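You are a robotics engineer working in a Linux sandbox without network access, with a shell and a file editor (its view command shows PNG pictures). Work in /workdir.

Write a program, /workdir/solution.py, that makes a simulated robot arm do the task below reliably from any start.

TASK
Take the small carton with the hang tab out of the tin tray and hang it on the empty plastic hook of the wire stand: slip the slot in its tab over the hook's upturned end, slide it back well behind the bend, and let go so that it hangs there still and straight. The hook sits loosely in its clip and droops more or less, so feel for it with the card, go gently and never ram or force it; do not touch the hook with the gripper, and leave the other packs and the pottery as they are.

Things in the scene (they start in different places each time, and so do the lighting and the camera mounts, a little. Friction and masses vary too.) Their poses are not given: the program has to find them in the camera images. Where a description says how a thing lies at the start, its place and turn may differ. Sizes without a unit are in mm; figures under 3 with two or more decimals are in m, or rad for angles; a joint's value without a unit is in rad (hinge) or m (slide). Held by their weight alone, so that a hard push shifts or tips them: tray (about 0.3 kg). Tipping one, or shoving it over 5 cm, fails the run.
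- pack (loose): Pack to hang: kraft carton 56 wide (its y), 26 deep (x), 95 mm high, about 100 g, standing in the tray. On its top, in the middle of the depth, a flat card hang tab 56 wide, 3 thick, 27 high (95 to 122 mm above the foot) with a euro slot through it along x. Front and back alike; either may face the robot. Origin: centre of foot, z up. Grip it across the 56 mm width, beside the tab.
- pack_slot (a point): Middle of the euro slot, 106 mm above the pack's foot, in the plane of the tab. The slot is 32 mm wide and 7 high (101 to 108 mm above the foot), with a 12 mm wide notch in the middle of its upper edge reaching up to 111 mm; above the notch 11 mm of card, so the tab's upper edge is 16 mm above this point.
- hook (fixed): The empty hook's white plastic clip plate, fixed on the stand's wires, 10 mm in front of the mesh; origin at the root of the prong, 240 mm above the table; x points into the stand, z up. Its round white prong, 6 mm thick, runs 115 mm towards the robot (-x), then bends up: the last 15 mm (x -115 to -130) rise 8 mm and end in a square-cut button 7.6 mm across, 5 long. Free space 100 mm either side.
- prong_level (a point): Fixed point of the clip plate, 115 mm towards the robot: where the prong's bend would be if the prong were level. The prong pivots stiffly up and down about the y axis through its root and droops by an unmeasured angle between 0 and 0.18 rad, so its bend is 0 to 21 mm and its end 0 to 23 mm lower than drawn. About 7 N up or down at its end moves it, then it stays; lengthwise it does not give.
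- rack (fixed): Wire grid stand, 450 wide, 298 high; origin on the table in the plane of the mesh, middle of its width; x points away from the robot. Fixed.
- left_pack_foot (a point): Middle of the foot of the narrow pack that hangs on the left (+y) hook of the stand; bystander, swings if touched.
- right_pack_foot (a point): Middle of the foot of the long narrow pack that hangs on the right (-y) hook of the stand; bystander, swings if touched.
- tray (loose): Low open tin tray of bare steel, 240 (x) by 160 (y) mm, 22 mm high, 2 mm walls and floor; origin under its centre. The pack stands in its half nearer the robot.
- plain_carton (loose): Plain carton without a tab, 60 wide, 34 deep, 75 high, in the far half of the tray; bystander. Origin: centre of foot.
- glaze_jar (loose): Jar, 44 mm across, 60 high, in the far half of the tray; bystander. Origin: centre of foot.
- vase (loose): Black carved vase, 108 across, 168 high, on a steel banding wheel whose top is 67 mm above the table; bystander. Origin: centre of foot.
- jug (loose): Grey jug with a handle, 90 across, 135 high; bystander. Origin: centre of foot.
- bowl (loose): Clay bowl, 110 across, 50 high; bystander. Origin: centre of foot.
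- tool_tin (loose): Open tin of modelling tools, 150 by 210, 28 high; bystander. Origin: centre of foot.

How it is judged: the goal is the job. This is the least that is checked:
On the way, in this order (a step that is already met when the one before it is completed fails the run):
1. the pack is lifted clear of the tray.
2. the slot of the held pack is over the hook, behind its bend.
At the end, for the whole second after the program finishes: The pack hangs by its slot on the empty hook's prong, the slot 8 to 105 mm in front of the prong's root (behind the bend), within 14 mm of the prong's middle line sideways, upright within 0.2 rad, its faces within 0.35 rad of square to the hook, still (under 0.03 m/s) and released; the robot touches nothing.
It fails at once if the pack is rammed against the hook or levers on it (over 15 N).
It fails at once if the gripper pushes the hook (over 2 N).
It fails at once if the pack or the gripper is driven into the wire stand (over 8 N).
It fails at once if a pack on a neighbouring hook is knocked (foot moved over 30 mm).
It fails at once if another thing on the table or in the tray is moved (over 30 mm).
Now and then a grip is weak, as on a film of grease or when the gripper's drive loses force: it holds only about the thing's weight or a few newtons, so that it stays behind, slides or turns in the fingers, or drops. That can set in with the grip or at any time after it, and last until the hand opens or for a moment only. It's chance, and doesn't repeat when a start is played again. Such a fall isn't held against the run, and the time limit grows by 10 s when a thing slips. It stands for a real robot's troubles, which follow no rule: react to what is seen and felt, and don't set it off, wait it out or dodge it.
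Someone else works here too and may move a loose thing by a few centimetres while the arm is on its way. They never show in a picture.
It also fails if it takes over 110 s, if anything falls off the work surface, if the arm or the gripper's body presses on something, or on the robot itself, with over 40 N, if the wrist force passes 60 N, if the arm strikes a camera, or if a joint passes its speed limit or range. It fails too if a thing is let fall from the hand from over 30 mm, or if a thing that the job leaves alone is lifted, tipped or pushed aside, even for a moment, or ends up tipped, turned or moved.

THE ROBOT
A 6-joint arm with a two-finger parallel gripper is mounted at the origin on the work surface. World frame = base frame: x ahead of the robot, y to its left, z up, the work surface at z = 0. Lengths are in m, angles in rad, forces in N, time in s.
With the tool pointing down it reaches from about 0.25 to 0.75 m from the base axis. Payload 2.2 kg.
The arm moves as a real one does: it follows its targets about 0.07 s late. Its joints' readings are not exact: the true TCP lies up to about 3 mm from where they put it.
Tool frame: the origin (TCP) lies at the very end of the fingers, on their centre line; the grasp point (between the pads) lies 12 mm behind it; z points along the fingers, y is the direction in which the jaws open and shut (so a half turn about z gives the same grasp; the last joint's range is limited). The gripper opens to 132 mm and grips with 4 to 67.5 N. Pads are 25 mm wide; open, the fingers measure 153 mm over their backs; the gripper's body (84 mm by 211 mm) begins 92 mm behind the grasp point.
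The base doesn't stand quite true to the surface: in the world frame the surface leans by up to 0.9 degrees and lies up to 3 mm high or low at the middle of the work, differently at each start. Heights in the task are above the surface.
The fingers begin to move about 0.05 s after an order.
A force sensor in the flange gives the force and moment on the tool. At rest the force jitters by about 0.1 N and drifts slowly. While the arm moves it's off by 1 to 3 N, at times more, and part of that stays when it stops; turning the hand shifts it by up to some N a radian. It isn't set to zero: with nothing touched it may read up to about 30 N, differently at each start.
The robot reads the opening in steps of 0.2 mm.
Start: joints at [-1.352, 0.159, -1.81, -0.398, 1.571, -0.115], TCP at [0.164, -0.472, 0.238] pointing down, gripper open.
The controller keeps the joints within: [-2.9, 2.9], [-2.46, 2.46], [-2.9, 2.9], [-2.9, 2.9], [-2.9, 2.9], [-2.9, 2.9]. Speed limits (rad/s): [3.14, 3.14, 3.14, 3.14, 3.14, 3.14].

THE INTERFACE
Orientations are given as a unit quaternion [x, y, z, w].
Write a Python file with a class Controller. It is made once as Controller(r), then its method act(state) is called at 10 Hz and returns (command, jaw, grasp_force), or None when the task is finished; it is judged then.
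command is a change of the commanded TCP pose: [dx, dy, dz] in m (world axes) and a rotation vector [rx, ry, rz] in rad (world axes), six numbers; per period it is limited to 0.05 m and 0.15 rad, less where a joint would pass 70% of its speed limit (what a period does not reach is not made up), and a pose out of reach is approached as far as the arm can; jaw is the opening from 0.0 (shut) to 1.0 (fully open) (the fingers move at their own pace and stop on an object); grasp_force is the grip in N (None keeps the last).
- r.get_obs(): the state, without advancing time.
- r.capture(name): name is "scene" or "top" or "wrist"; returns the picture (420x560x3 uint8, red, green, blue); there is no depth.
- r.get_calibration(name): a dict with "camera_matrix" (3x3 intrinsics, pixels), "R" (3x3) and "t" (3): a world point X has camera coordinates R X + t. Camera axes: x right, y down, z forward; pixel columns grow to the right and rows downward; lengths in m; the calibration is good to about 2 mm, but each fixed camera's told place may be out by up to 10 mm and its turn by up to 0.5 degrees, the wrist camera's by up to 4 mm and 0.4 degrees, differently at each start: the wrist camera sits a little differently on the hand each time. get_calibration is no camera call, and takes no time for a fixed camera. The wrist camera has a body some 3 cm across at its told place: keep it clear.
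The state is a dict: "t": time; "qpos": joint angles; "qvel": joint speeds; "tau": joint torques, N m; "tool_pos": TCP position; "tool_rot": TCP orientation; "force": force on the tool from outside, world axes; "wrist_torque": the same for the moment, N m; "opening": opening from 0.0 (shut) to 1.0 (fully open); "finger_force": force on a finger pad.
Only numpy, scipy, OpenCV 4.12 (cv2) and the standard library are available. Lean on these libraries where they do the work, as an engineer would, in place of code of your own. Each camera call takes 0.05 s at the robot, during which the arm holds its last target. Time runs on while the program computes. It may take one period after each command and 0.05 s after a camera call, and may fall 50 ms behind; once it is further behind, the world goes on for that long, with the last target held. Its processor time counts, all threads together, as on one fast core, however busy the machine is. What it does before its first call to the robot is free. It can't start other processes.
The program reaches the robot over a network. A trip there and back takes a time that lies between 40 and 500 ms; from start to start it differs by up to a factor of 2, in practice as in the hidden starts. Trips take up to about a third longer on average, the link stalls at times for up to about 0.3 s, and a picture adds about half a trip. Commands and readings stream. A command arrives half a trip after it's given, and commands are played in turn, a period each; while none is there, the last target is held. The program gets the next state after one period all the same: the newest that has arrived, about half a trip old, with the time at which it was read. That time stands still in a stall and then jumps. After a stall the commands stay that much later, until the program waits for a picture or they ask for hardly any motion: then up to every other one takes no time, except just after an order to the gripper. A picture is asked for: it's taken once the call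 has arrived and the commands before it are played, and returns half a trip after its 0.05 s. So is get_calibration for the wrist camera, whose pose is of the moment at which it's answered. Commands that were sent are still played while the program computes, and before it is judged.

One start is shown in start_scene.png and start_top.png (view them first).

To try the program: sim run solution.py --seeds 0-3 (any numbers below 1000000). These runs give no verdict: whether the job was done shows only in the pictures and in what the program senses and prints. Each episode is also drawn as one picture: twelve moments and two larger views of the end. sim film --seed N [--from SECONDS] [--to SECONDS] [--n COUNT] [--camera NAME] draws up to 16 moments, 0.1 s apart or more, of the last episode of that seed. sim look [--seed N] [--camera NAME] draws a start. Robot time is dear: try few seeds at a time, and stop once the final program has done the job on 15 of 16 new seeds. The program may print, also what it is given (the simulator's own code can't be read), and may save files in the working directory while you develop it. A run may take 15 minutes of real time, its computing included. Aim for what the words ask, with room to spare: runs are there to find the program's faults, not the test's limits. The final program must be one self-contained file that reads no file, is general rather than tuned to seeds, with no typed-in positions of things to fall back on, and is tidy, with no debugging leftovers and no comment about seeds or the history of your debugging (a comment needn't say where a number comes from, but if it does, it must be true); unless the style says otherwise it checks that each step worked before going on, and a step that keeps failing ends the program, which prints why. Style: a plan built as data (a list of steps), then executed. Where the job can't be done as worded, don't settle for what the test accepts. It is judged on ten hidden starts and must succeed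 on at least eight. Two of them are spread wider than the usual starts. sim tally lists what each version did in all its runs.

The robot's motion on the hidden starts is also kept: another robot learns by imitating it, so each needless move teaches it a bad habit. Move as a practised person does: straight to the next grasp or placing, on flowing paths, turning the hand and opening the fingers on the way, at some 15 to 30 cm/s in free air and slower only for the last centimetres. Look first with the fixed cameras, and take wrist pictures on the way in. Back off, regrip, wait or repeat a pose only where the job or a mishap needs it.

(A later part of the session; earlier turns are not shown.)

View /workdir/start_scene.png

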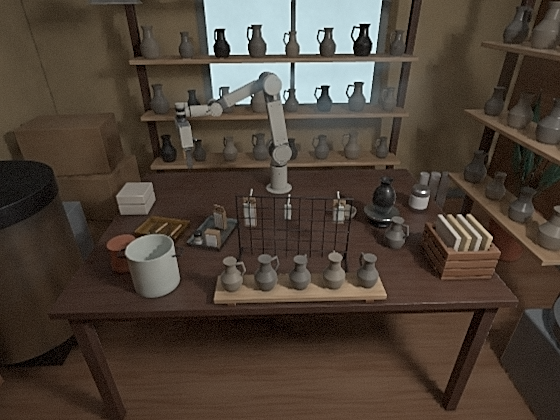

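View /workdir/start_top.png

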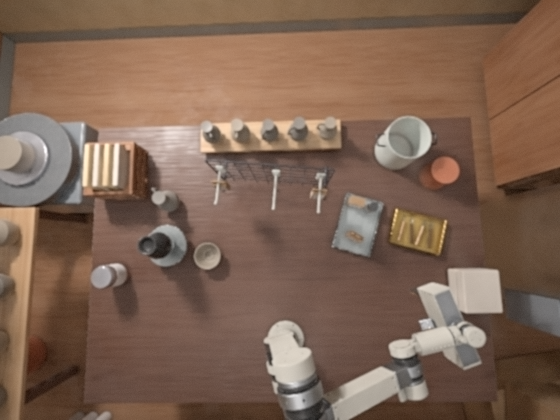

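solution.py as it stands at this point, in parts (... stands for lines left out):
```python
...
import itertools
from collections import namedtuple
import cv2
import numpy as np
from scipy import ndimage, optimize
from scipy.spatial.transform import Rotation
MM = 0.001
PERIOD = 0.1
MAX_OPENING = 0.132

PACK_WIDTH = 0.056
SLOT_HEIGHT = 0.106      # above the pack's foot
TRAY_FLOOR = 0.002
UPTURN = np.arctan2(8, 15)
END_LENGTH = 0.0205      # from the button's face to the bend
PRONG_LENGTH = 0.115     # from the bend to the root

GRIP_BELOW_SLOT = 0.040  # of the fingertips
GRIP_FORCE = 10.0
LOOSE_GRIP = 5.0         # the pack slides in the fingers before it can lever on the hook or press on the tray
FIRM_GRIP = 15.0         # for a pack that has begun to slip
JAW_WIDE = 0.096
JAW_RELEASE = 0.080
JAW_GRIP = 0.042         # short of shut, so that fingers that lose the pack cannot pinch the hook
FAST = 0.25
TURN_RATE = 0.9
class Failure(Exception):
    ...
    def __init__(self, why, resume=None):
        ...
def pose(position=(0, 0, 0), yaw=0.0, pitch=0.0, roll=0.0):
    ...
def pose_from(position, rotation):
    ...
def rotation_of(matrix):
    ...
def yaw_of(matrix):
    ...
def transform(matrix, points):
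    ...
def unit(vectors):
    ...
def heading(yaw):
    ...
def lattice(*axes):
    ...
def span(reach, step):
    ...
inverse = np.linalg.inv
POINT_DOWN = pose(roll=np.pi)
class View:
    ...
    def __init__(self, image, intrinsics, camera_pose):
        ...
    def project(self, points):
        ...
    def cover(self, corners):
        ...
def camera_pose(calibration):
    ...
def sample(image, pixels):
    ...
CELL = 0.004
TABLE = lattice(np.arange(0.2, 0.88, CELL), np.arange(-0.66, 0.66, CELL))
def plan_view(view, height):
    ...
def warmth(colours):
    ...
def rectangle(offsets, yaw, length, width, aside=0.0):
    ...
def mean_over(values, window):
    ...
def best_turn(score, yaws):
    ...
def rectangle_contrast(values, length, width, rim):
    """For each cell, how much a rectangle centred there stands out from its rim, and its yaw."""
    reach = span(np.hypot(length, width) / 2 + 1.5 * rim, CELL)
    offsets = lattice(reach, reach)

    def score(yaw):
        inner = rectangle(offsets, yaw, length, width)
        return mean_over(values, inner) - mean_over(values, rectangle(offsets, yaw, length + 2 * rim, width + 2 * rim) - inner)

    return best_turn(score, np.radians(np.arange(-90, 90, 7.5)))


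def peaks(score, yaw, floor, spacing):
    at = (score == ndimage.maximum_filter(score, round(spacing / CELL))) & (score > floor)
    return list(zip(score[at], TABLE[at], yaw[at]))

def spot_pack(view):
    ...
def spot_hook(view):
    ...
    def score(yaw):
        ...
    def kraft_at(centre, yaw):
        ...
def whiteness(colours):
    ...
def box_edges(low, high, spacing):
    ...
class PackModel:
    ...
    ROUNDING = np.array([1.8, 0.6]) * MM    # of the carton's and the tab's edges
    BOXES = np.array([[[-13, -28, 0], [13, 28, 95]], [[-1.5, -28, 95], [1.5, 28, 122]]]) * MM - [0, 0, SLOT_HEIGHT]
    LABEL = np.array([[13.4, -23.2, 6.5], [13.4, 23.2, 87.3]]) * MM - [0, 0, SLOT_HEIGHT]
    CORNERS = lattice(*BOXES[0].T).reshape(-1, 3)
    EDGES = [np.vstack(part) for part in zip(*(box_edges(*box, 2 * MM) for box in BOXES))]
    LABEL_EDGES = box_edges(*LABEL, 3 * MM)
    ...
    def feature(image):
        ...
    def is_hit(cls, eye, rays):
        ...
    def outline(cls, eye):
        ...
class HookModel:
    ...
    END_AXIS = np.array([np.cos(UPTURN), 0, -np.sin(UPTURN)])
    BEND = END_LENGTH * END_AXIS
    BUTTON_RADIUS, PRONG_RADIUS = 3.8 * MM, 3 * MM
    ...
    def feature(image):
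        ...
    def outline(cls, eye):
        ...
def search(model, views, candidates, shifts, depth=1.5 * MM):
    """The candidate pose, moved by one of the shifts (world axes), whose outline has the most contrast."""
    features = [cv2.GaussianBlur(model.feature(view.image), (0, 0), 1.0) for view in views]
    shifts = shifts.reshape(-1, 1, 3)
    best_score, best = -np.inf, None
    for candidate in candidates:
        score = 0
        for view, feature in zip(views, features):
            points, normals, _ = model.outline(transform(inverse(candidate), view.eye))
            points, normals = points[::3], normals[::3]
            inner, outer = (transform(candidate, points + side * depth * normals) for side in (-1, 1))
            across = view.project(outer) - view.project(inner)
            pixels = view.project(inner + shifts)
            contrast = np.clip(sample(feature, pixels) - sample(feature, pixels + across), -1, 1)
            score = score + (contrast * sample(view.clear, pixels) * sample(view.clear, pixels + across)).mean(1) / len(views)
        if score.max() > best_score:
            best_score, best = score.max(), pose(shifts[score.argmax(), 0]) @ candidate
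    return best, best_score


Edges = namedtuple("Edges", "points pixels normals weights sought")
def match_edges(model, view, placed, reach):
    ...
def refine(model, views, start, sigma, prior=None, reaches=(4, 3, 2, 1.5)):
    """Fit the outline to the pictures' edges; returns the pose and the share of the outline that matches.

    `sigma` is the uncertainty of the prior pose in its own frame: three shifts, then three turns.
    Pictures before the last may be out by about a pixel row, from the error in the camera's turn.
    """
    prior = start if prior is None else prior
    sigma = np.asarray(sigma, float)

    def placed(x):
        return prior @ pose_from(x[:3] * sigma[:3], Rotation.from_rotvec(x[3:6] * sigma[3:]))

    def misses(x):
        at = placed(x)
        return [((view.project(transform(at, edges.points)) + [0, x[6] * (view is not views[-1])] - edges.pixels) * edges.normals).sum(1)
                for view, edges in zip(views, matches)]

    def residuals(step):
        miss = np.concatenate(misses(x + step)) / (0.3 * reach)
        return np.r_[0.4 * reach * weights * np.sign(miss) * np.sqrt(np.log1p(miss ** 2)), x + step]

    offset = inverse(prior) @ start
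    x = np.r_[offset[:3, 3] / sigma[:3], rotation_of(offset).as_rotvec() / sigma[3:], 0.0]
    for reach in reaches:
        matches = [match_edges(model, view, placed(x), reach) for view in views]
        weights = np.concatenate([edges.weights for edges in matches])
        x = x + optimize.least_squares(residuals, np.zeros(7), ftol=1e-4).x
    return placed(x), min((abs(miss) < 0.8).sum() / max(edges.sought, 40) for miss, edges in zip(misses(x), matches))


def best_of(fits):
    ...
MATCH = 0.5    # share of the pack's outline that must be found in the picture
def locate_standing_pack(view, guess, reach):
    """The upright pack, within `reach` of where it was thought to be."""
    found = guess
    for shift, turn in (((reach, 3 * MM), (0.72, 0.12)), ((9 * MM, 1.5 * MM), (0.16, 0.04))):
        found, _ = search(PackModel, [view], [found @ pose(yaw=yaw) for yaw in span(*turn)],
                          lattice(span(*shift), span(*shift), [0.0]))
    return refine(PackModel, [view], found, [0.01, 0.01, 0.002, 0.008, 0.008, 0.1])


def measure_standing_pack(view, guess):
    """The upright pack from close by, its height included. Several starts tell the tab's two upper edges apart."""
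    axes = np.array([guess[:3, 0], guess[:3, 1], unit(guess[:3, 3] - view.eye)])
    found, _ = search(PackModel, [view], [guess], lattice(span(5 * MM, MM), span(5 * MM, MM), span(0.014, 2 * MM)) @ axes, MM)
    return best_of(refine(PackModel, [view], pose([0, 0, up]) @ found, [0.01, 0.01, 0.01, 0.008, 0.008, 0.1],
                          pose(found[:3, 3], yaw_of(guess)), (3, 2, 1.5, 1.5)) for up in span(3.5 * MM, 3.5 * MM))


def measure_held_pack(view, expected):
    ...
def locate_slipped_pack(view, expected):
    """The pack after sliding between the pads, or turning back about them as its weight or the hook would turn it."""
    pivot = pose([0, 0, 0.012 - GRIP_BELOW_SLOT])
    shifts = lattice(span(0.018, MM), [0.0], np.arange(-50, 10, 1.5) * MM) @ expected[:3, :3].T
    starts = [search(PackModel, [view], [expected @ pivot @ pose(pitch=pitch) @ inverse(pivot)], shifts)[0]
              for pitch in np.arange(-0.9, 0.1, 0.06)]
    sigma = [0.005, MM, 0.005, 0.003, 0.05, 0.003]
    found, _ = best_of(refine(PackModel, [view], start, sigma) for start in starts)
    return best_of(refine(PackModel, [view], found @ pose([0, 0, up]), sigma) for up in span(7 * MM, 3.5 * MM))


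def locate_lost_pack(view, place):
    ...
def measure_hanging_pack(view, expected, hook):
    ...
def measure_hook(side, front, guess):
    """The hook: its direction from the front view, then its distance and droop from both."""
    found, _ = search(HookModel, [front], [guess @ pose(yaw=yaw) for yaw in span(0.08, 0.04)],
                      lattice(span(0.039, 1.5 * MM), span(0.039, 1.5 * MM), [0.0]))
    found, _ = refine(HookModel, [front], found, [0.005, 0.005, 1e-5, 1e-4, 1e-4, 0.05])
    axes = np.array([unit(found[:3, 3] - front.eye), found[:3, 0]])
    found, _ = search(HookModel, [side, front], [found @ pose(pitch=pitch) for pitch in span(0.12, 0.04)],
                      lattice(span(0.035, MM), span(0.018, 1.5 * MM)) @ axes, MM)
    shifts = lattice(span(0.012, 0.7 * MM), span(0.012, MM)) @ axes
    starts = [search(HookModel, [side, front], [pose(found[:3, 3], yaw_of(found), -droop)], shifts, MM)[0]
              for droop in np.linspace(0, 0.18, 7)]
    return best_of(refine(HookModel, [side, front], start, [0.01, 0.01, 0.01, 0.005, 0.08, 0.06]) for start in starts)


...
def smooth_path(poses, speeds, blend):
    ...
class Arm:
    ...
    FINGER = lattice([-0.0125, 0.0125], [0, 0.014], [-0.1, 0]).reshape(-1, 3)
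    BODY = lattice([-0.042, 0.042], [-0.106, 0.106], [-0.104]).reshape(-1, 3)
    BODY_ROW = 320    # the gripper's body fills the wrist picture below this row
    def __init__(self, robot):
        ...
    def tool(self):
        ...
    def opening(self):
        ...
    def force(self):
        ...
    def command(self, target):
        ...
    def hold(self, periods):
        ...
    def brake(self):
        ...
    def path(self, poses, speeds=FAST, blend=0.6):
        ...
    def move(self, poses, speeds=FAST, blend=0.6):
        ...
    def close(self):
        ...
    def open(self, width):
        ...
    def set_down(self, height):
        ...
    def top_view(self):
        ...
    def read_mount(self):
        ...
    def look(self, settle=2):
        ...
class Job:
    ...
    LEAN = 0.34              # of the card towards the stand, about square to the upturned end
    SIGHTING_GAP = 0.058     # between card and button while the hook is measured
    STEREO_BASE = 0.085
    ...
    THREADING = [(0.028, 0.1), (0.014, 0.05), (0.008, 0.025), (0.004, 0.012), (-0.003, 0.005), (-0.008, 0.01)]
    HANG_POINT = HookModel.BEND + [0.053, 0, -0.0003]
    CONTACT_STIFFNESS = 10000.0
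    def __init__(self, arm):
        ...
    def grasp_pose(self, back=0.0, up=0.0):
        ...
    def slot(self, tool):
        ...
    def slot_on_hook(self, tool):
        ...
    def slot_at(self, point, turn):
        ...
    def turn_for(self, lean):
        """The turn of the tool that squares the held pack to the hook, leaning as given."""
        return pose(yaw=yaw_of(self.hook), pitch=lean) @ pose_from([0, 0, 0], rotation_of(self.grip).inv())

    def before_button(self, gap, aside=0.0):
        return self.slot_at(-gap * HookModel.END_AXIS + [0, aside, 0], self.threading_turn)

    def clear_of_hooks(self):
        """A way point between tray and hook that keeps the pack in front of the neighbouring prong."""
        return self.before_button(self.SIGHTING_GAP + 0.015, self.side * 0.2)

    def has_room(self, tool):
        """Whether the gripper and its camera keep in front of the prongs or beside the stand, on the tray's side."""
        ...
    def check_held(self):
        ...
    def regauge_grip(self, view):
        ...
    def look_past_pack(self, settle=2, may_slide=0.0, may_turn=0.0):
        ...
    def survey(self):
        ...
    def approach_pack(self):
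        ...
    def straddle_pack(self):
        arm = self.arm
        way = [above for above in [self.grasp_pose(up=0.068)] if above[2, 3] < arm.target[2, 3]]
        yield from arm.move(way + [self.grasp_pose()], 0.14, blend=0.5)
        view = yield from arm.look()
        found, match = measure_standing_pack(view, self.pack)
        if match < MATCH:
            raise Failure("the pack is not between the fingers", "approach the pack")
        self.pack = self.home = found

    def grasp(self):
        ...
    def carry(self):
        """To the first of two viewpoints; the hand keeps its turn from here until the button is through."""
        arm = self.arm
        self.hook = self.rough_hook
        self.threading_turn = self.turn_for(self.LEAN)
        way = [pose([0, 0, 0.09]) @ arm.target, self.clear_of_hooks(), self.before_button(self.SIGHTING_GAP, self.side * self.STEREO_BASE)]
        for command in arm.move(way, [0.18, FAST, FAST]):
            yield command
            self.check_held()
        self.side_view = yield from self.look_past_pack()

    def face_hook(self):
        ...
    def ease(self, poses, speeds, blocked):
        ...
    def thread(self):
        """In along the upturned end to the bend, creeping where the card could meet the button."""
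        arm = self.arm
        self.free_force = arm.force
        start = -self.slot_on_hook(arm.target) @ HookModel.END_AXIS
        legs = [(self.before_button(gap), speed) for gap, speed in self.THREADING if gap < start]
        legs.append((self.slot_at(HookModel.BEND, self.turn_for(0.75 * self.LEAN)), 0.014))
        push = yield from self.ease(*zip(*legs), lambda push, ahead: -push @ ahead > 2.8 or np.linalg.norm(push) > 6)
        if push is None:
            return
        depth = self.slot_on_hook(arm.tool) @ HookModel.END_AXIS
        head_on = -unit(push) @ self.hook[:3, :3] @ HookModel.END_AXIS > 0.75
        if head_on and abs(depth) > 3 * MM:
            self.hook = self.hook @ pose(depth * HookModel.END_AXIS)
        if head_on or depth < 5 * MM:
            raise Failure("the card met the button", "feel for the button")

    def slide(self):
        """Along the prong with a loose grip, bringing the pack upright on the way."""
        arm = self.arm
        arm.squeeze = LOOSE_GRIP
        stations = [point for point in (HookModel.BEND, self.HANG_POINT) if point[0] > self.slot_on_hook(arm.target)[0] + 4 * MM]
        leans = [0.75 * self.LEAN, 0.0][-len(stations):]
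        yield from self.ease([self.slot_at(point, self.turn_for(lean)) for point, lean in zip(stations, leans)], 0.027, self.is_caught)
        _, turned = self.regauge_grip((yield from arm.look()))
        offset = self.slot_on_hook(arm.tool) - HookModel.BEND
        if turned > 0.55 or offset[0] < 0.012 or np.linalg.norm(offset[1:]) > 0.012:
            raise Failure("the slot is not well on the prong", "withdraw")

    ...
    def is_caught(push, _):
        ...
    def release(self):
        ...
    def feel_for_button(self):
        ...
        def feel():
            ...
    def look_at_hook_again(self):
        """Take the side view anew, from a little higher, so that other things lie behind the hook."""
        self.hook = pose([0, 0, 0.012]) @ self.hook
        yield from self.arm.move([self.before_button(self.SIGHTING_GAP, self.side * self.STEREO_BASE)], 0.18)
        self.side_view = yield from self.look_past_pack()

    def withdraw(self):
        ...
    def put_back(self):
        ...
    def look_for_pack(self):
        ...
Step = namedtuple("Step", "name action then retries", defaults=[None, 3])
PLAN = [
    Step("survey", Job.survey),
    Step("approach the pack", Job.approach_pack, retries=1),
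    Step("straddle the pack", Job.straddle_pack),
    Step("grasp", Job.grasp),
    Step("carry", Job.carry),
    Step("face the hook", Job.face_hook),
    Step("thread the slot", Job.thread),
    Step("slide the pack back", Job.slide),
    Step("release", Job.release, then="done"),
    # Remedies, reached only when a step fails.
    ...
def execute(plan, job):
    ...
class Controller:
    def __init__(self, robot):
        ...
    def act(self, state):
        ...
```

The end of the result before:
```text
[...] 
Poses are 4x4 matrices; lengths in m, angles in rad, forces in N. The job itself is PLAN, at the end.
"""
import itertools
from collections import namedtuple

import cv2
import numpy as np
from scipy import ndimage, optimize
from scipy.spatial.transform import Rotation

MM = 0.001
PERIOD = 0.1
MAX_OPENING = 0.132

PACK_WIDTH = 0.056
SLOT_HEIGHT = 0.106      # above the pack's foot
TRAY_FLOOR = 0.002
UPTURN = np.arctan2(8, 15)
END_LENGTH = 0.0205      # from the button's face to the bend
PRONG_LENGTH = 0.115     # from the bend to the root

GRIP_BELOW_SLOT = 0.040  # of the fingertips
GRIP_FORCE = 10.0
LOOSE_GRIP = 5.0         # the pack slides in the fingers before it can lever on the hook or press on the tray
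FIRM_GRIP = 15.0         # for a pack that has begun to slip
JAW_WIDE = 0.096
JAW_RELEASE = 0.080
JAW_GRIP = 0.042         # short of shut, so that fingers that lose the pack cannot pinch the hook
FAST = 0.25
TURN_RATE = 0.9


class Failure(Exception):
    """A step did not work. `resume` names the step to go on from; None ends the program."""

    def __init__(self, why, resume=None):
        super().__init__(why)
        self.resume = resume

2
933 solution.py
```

```bash
cd /workdir && python3 - <<'E'
import re
s=open('solution.py').read()
def rep(a,b):
    global s
    assert s.count(a)==1,(s.count(a),a)
    s=s.replace(a,b)
def between(a,b,new):
    global s
    i=s.index(a);j=s.index(b,i);s=s[:i]+new+s[j:]
rep("PRONG_LENGTH = 0.115     # from the bend to the root\n","")
s=s.replace("found, _ = search(","found = search(")
rep("    return best, best_score\n","    return best\n")
rep("inverse(pivot)], shifts)[0]","inverse(pivot)], shifts)");rep("shifts, MM)[0]","shifts, MM)")
# continuation lines of the shortened calls
s=re.sub(r'(found = search\(.*,\n) {3}',r'\1',s)
between("        stations = [point for point","        _, turned = self.regauge",'''        way = [self.slot_at(self.HANG_POINT, self.turn_for(0.0))]
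        if self.slot_on_hook(arm.target)[0] < HookModel.BEND[0] - 4 * MM:
            way.insert(0, self.at_bend())
        yield from self.ease(way, 0.027, self.is_caught)
''')
rep("legs.append((self.slot_at(HookModel.BEND, self.turn_for(0.75 * self.LEAN)), 0.014))","legs.append((self.at_bend(), 0.014))")
rep("    def clear_of_hooks(self):",'''    def at_bend(self):
        return self.slot_at(HookModel.BEND, self.turn_for(0.75 * self.LEAN))

    def clear_of_hooks(self):''')
rep('''self.clear_of_hooks(), self.before_button(self.SIGHTING_GAP, self.side * self.STEREO_BASE)]''','''self.clear_of_hooks(), self.side_viewpoint()]''')
rep('''[self.before_button(self.SIGHTING_GAP, self.side * self.STEREO_BASE)], 0.18''','''[self.side_viewpoint()], 0.18''')
rep("    def at_bend(self):",'''    def side_viewpoint(self):
        return self.before_button(self.SIGHTING_GAP, self.side * self.STEREO_BASE)

    def at_bend(self):''')
rep('''        way = [above for above in [self.grasp_pose(up=0.068)] if above[2, 3] < arm.target[2, 3]]
        yield from arm.move(way + [self.grasp_pose()], 0.14, blend=0.5)
''','''        above = self.grasp_pose(up=0.068)
        way = [above] if above[2, 3] < arm.target[2, 3] else []
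        yield from arm.move(way + [self.grasp_pose()], 0.14, blend=0.5)
''')
rep('''    return placed(x), min((abs(miss) < 0.8).sum() / max(edges.sought, 40) for miss, edges in zip(misses(x), matches))''','''    return placed(x), min((abs(miss) < 0.8).sum() / max(edges.sought, 40) for miss, edges in zip(misses(x), matches))''')
open('solution.py','w').write(s)
E
grep -n -A1 "= search(" solution.py | head -50; grep -n "print\|note\|seed" solution.py; for n in $(grep -oE "^ *[A-Z_]{3,} =" solution.py | tr -d ' ='); do [ $(grep -c "\b$n\b" solution.py) -lt 2 ] && echo unused $n; done; sim run solution.py --seeds 100-115 | grep -v drawn
```

```text
395:        found = search(PackModel, [view], [found @ pose(yaw=yaw) for yaw in span(*turn)],
396-                       lattice(span(*shift), span(*shift), [0.0]))
--
403:    found = search(PackModel, [view], [guess], lattice(span(5 * MM, MM), span(5 * MM, MM), span(0.014, 2 * MM)) @ axes, MM)
404-    return best_of(refine(PackModel, [view], pose([0, 0, up]) @ found, [0.01, 0.01, 0.01, 0.008, 0.008, 0.1],
--
413:    found = search(PackModel, [view], [expected], span(5 * MM, MM)[:, None] * expected[:3, 1])
414-    found, match = refine(PackModel, [view], found, [MM, 0.005, 0.02 * MM, 0.003, 0.01, 0.008], expected)
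--
436:    found = search(PackModel, [view], [pose([*place, SLOT_HEIGHT], yaw) for yaw in span(1.5, 0.25)],
437-                   lattice(span(0.15, 5 * MM), span(0.15, 5 * MM), [0.0]), 3 * MM)
--
443:    found = search(PackModel, [view], [expected @ pose(yaw=yaw) for yaw in span(0.1, 0.05)],
444-                   lattice(span(0.045, 1.5 * MM), span(4.5 * MM, 1.5 * MM), [0.0]) @ hook[:3, :3].T)
--
450:    found = search(HookModel, [front], [guess @ pose(yaw=yaw) for yaw in span(0.08, 0.04)],
451-                   lattice(span(0.039, 1.5 * MM), span(0.039, 1.5 * MM), [0.0]))
--
454:    found = search(HookModel, [side, front], [found @ pose(pitch=pitch) for pitch in span(0.12, 0.04)],
455-                   lattice(span(0.035, MM), span(0.018, 1.5 * MM)) @ axes, MM)
926:                print(f"Stopped at '{name}': {failure}.")
928:            print(f"'{name}': {failure}; going on with '{failure.resume}'.")
930:    print("The pack hangs on the hook.")
seed 100: ran (26.32 s, 1.34 s of it while the program computed)
  peaks (forces smoothed over 0.04 s; joint_speed as a share of its limit): {'wrist_N': 4.12, 'joint_speed': 0.3}
  printed:
    The pack hangs on the hook.
seed 101: ran (32.86 s, 2.08 s of it while the program computed)
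  peaks (forces smoothed over 0.04 s; joint_speed as a share of its limit): {'wrist_N': 7.0, 'joint_speed': 0.34}
  printed:
    The pack hangs on the hook.
seed 102: ran (25.44 s, 1.36 s of it while the program computed)
  peaks (forces smoothed over 0.04 s; joint_speed as a share of its limit): {'wrist_N': 2.16, 'joint_speed': 0.17}
  printed:
    The pack hangs on the hook.
seed 103: ran (24.81 s, 1.44 s of it while the program computed)
  peaks (forces smoothed over 0.04 s; joint_speed as a share of its limit): {'wrist_N': 6.95, 'joint_speed': 0.42}
  printed:
    The pack hangs on the hook.
seed 104: ran (25.82 s, 1.5 s of it while the program computed)
  peaks (forces smoothed over 0.04 s; joint_speed as a share of its limit): {'wrist_N': 2.36, 'joint_speed': 0.28}
  printed:
    The pack hangs on the hook.
seed 105: ran (24.65 s, 1.45 s of it while the program computed)
  peaks (forces smoothed over 0.04 s; joint_speed as a share of its limit): {'wrist_N': 2.75, 'joint_speed': 0.17}
  printed:
    The pack hangs on the hook.
seed 106: ran (25.77 s, 1.51 s of it while the program computed)
  peaks (forces smoothed over 0.04 s; joint_speed as a share of its limit): {'wrist_N': 2.73, 'joint_speed': 0.2}
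  printed:
    The pack hangs on the hook.
seed 107: ran (28.04 s, 1.37 s of it while the program computed)
  peaks (forces smoothed over 0.04 s; joint_speed as a share of its limit): {'wrist_N': 8.1, 'joint_speed': 0.24}
  printed:
    The pack hangs on the hook.
seed 108: ran (24.87 s, 1.43 s of it while the program computed)
  peaks (forces smoothed over 0.04 s; joint_speed as a share of its limit): {'wrist_N': 2.29, 'joint_speed': 0.26}
  printed:
    The pack hangs on the hook.
seed 109: ran (25.14 s, 1.38 s of it while the program computed)
  peaks (forces smoothed over 0.04 s; joint_speed as a share of its limit): {'wrist_N': 2.45, 'joint_speed': 0.17}
  printed:
    The pack hangs on the hook.
seed 110: ran (23.7 s, 1.41 s of it while the program computed)
  peaks (forces smoothed over 0.04 s; joint_speed as a share of its limit): {'wrist_N': 2.2, 'joint_speed': 0.34}
  printed:
    The pack hangs on the hook.
seed 111: ran (30.08 s, 2.04 s of it while the program computed)
  peaks (forces smoothed over 0.04 s; joint_speed as a share of its limit): {'wrist_N': 5.39, 'joint_speed': 0.22}
  printed:
    The pack hangs on the hook.
seed 112: ran (25.74 s, 1.38 s of it while the program computed)
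  peaks (forces smoothed over 0.04 s; joint_speed as a share of its limit): {'wrist_N': 2.07, 'joint_speed': 0.49}
  printed:
    The pack hangs on the hook.
seed 113: ran (24.67 s, 1.46 s of it while the program computed)
  peaks (forces smoothed over 0.04 s; joint_speed as a share of its limit): {'wrist_N': 2.58, 'joint_speed': 0.19}
  printed:
    The pack hangs on the hook.
seed 114: ran (28.31 s, 1.41 s of it while the program computed)
  peaks (forces smoothed over 0.04 s; joint_speed as a share of its limit): {'wrist_N': 2.33, 'joint_speed': 0.2}
  printed:
    The pack hangs on the hook.
seed 115: ran (24.99 s, 1.38 s of it while the program computed)
  peaks (forces smoothed over 0.04 s; joint_speed as a share of its limit): {'wrist_N': 3.61, 'joint_speed': 0.2}
  printed:
    The pack hangs on the hook.
16 run
```

```bash
cd /workdir && ls pics/film_*_1[01][0-9].png | head -3; cp pics/film_*_101.png pics/a.png; python3 -c "
import cv2;print(cv2.imread('pics/a.png').shape)"; sim tally | tail -25
```

View /workdir/pics/a.png

```text
pics/film_101_100.png
pics/film_101_101.png
pics/film_101_102.png
(1125, 1200, 3)
versions 1-3: 12 runs
version 4, dev/logged.py: 4 runs, on seeds 1-4; peak wrist force 10 N, highest fall 70 mm, largest shift of a thing to be left alone 0 mm
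version 5, dev/logged.py: 6 runs, on seeds 1-6; peak wrist force 9 N, highest fall 0 mm, largest shift of a thing to be left alone 0 mm
version 6, dev/logged.py: 8 runs, on seeds 6-13; peak wrist force 11 N, highest fall 1 mm, largest shift of a thing to be left alone 0 mm
version 7, dev/logged.py: 8 runs, on seeds 14-21; peak wrist force 9 N, highest fall 1 mm, largest shift of a thing to be left alone 0 mm
version 8, dev/logged.py: 4 runs, on seeds 22-25; peak wrist force 6 N, highest fall 5 mm, largest shift of a thing to be left alone 0 mm
version 9, dev/logged.py: 6 runs, on seeds 26-31; peak wrist force 4 N, highest fall 116 mm, largest shift of a thing to be left alone 1 mm
version 10, dev/logged.py: 6 runs, on seeds 26-31; peak wrist force 4 N, highest fall 103 mm, largest shift of a thing to be left alone 2 mm
version 11, dev/logged.py: 8 runs, on seeds 32-39; peak wrist force 15 N, highest fall 43 mm, largest shift of a thing to be left alone 0 mm
version 12, dev/logged.py: 8 runs, on seeds 32-39; peak wrist force 32 N, highest fall 61 mm, largest shift of a thing to be left alone 4 mm
version 13, dev/logged.py: 3 runs, on seeds 23,32,35; peak wrist force 13 N, highest fall 0 mm, largest shift of a thing to be left alone 1 mm
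version 14, dev/logged.py: 12 runs, on seeds 40-51; peak wrist force 9 N, highest fall 1 mm, largest shift of a thing to be left alone 0 mm
version 15, solution.py as it stands: 16 runs, on seeds 100-115; peak wrist force 8 N, highest fall 1 mm, largest shift of a thing to be left alone 0 mm
```

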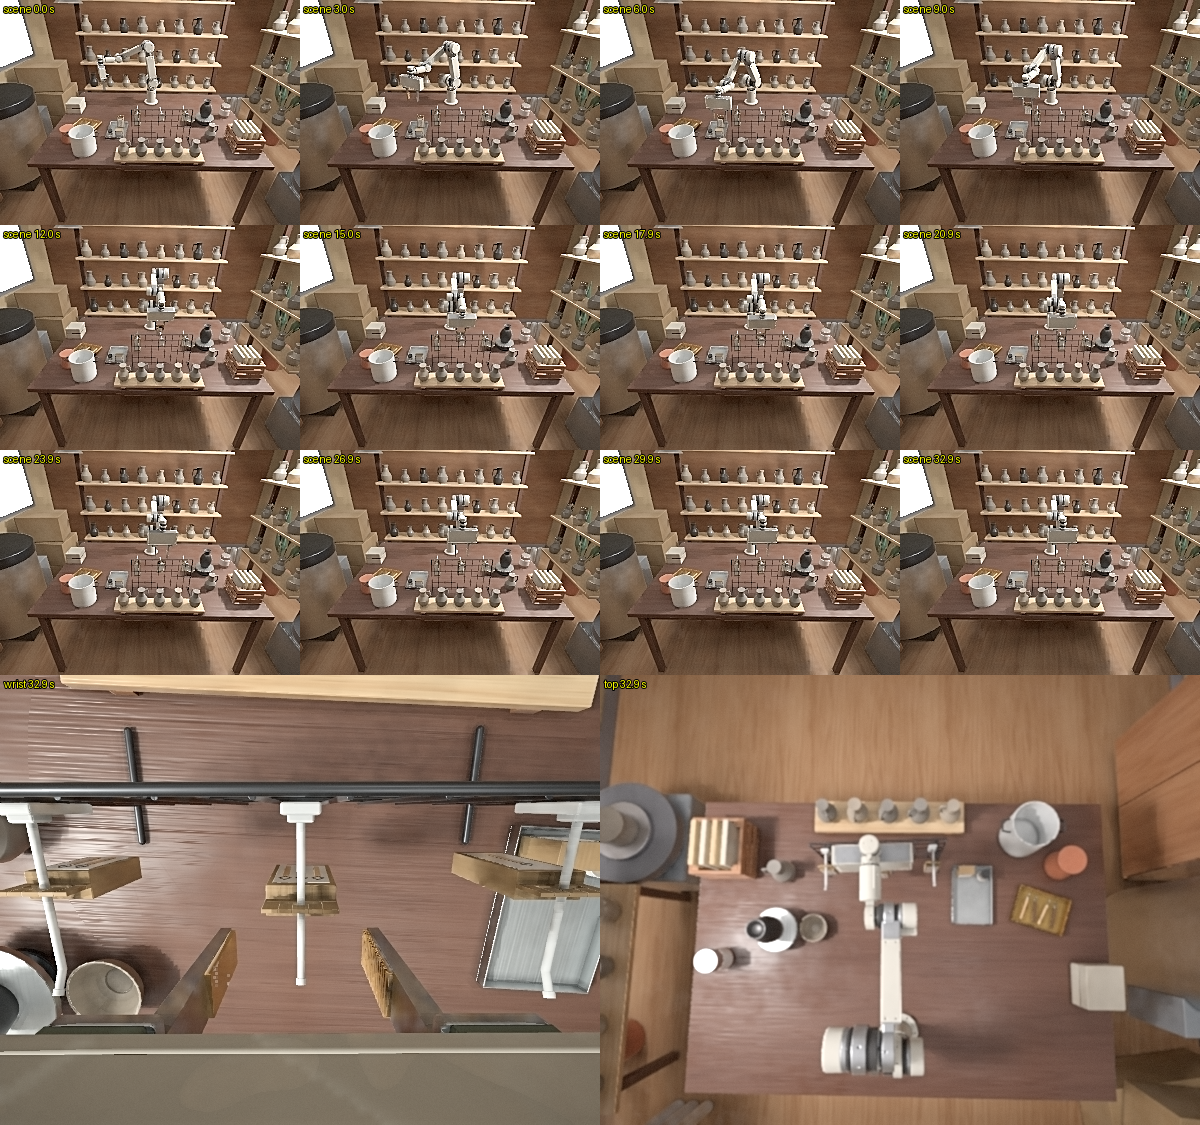

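```bash
cd /workdir && python3 -c "
import cv2,numpy as np
I=[]
for s in range(100,116):
    im=cv2.imread(f'pics/film_101_{s}.png')[775:1035,90:510].copy();cv2.putText(im,str(s),(4,250),0,.7,(0,255,255),2);I.append(im)
cv2.imwrite('pics/a.png',np.vstack([np.hstack(I[i:i+4]) for i in range(0,16,4)]))"
```

View /workdir/pics/a.png

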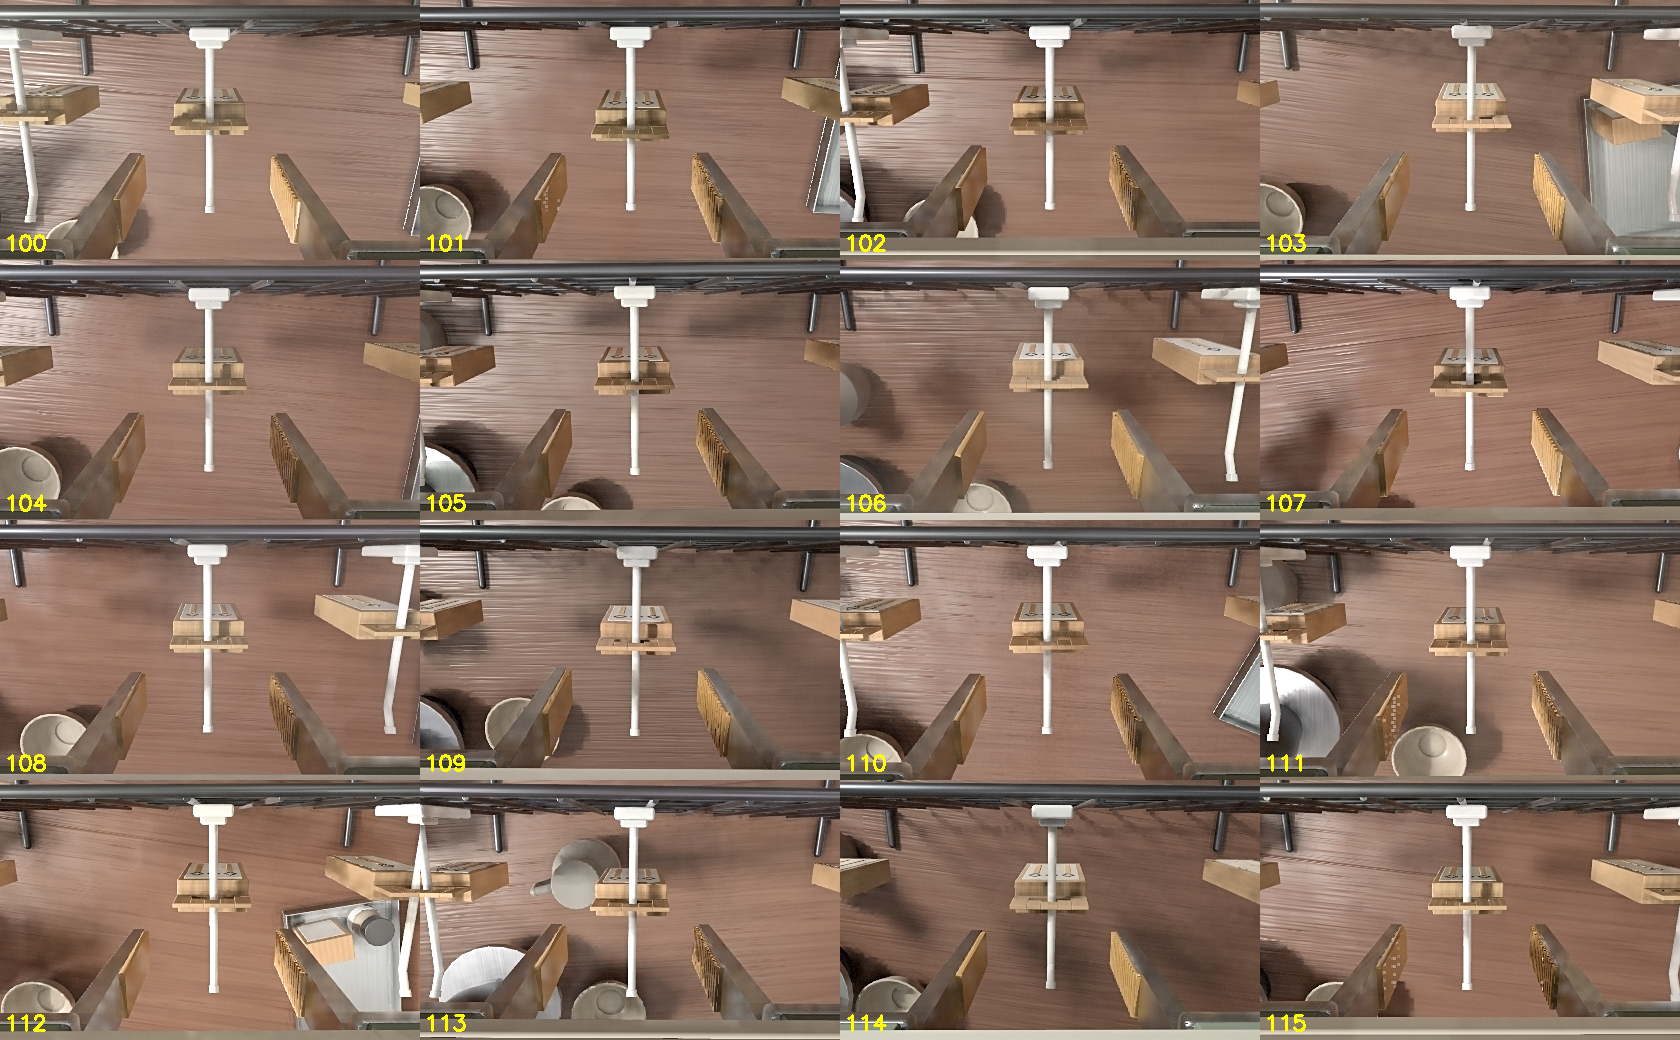

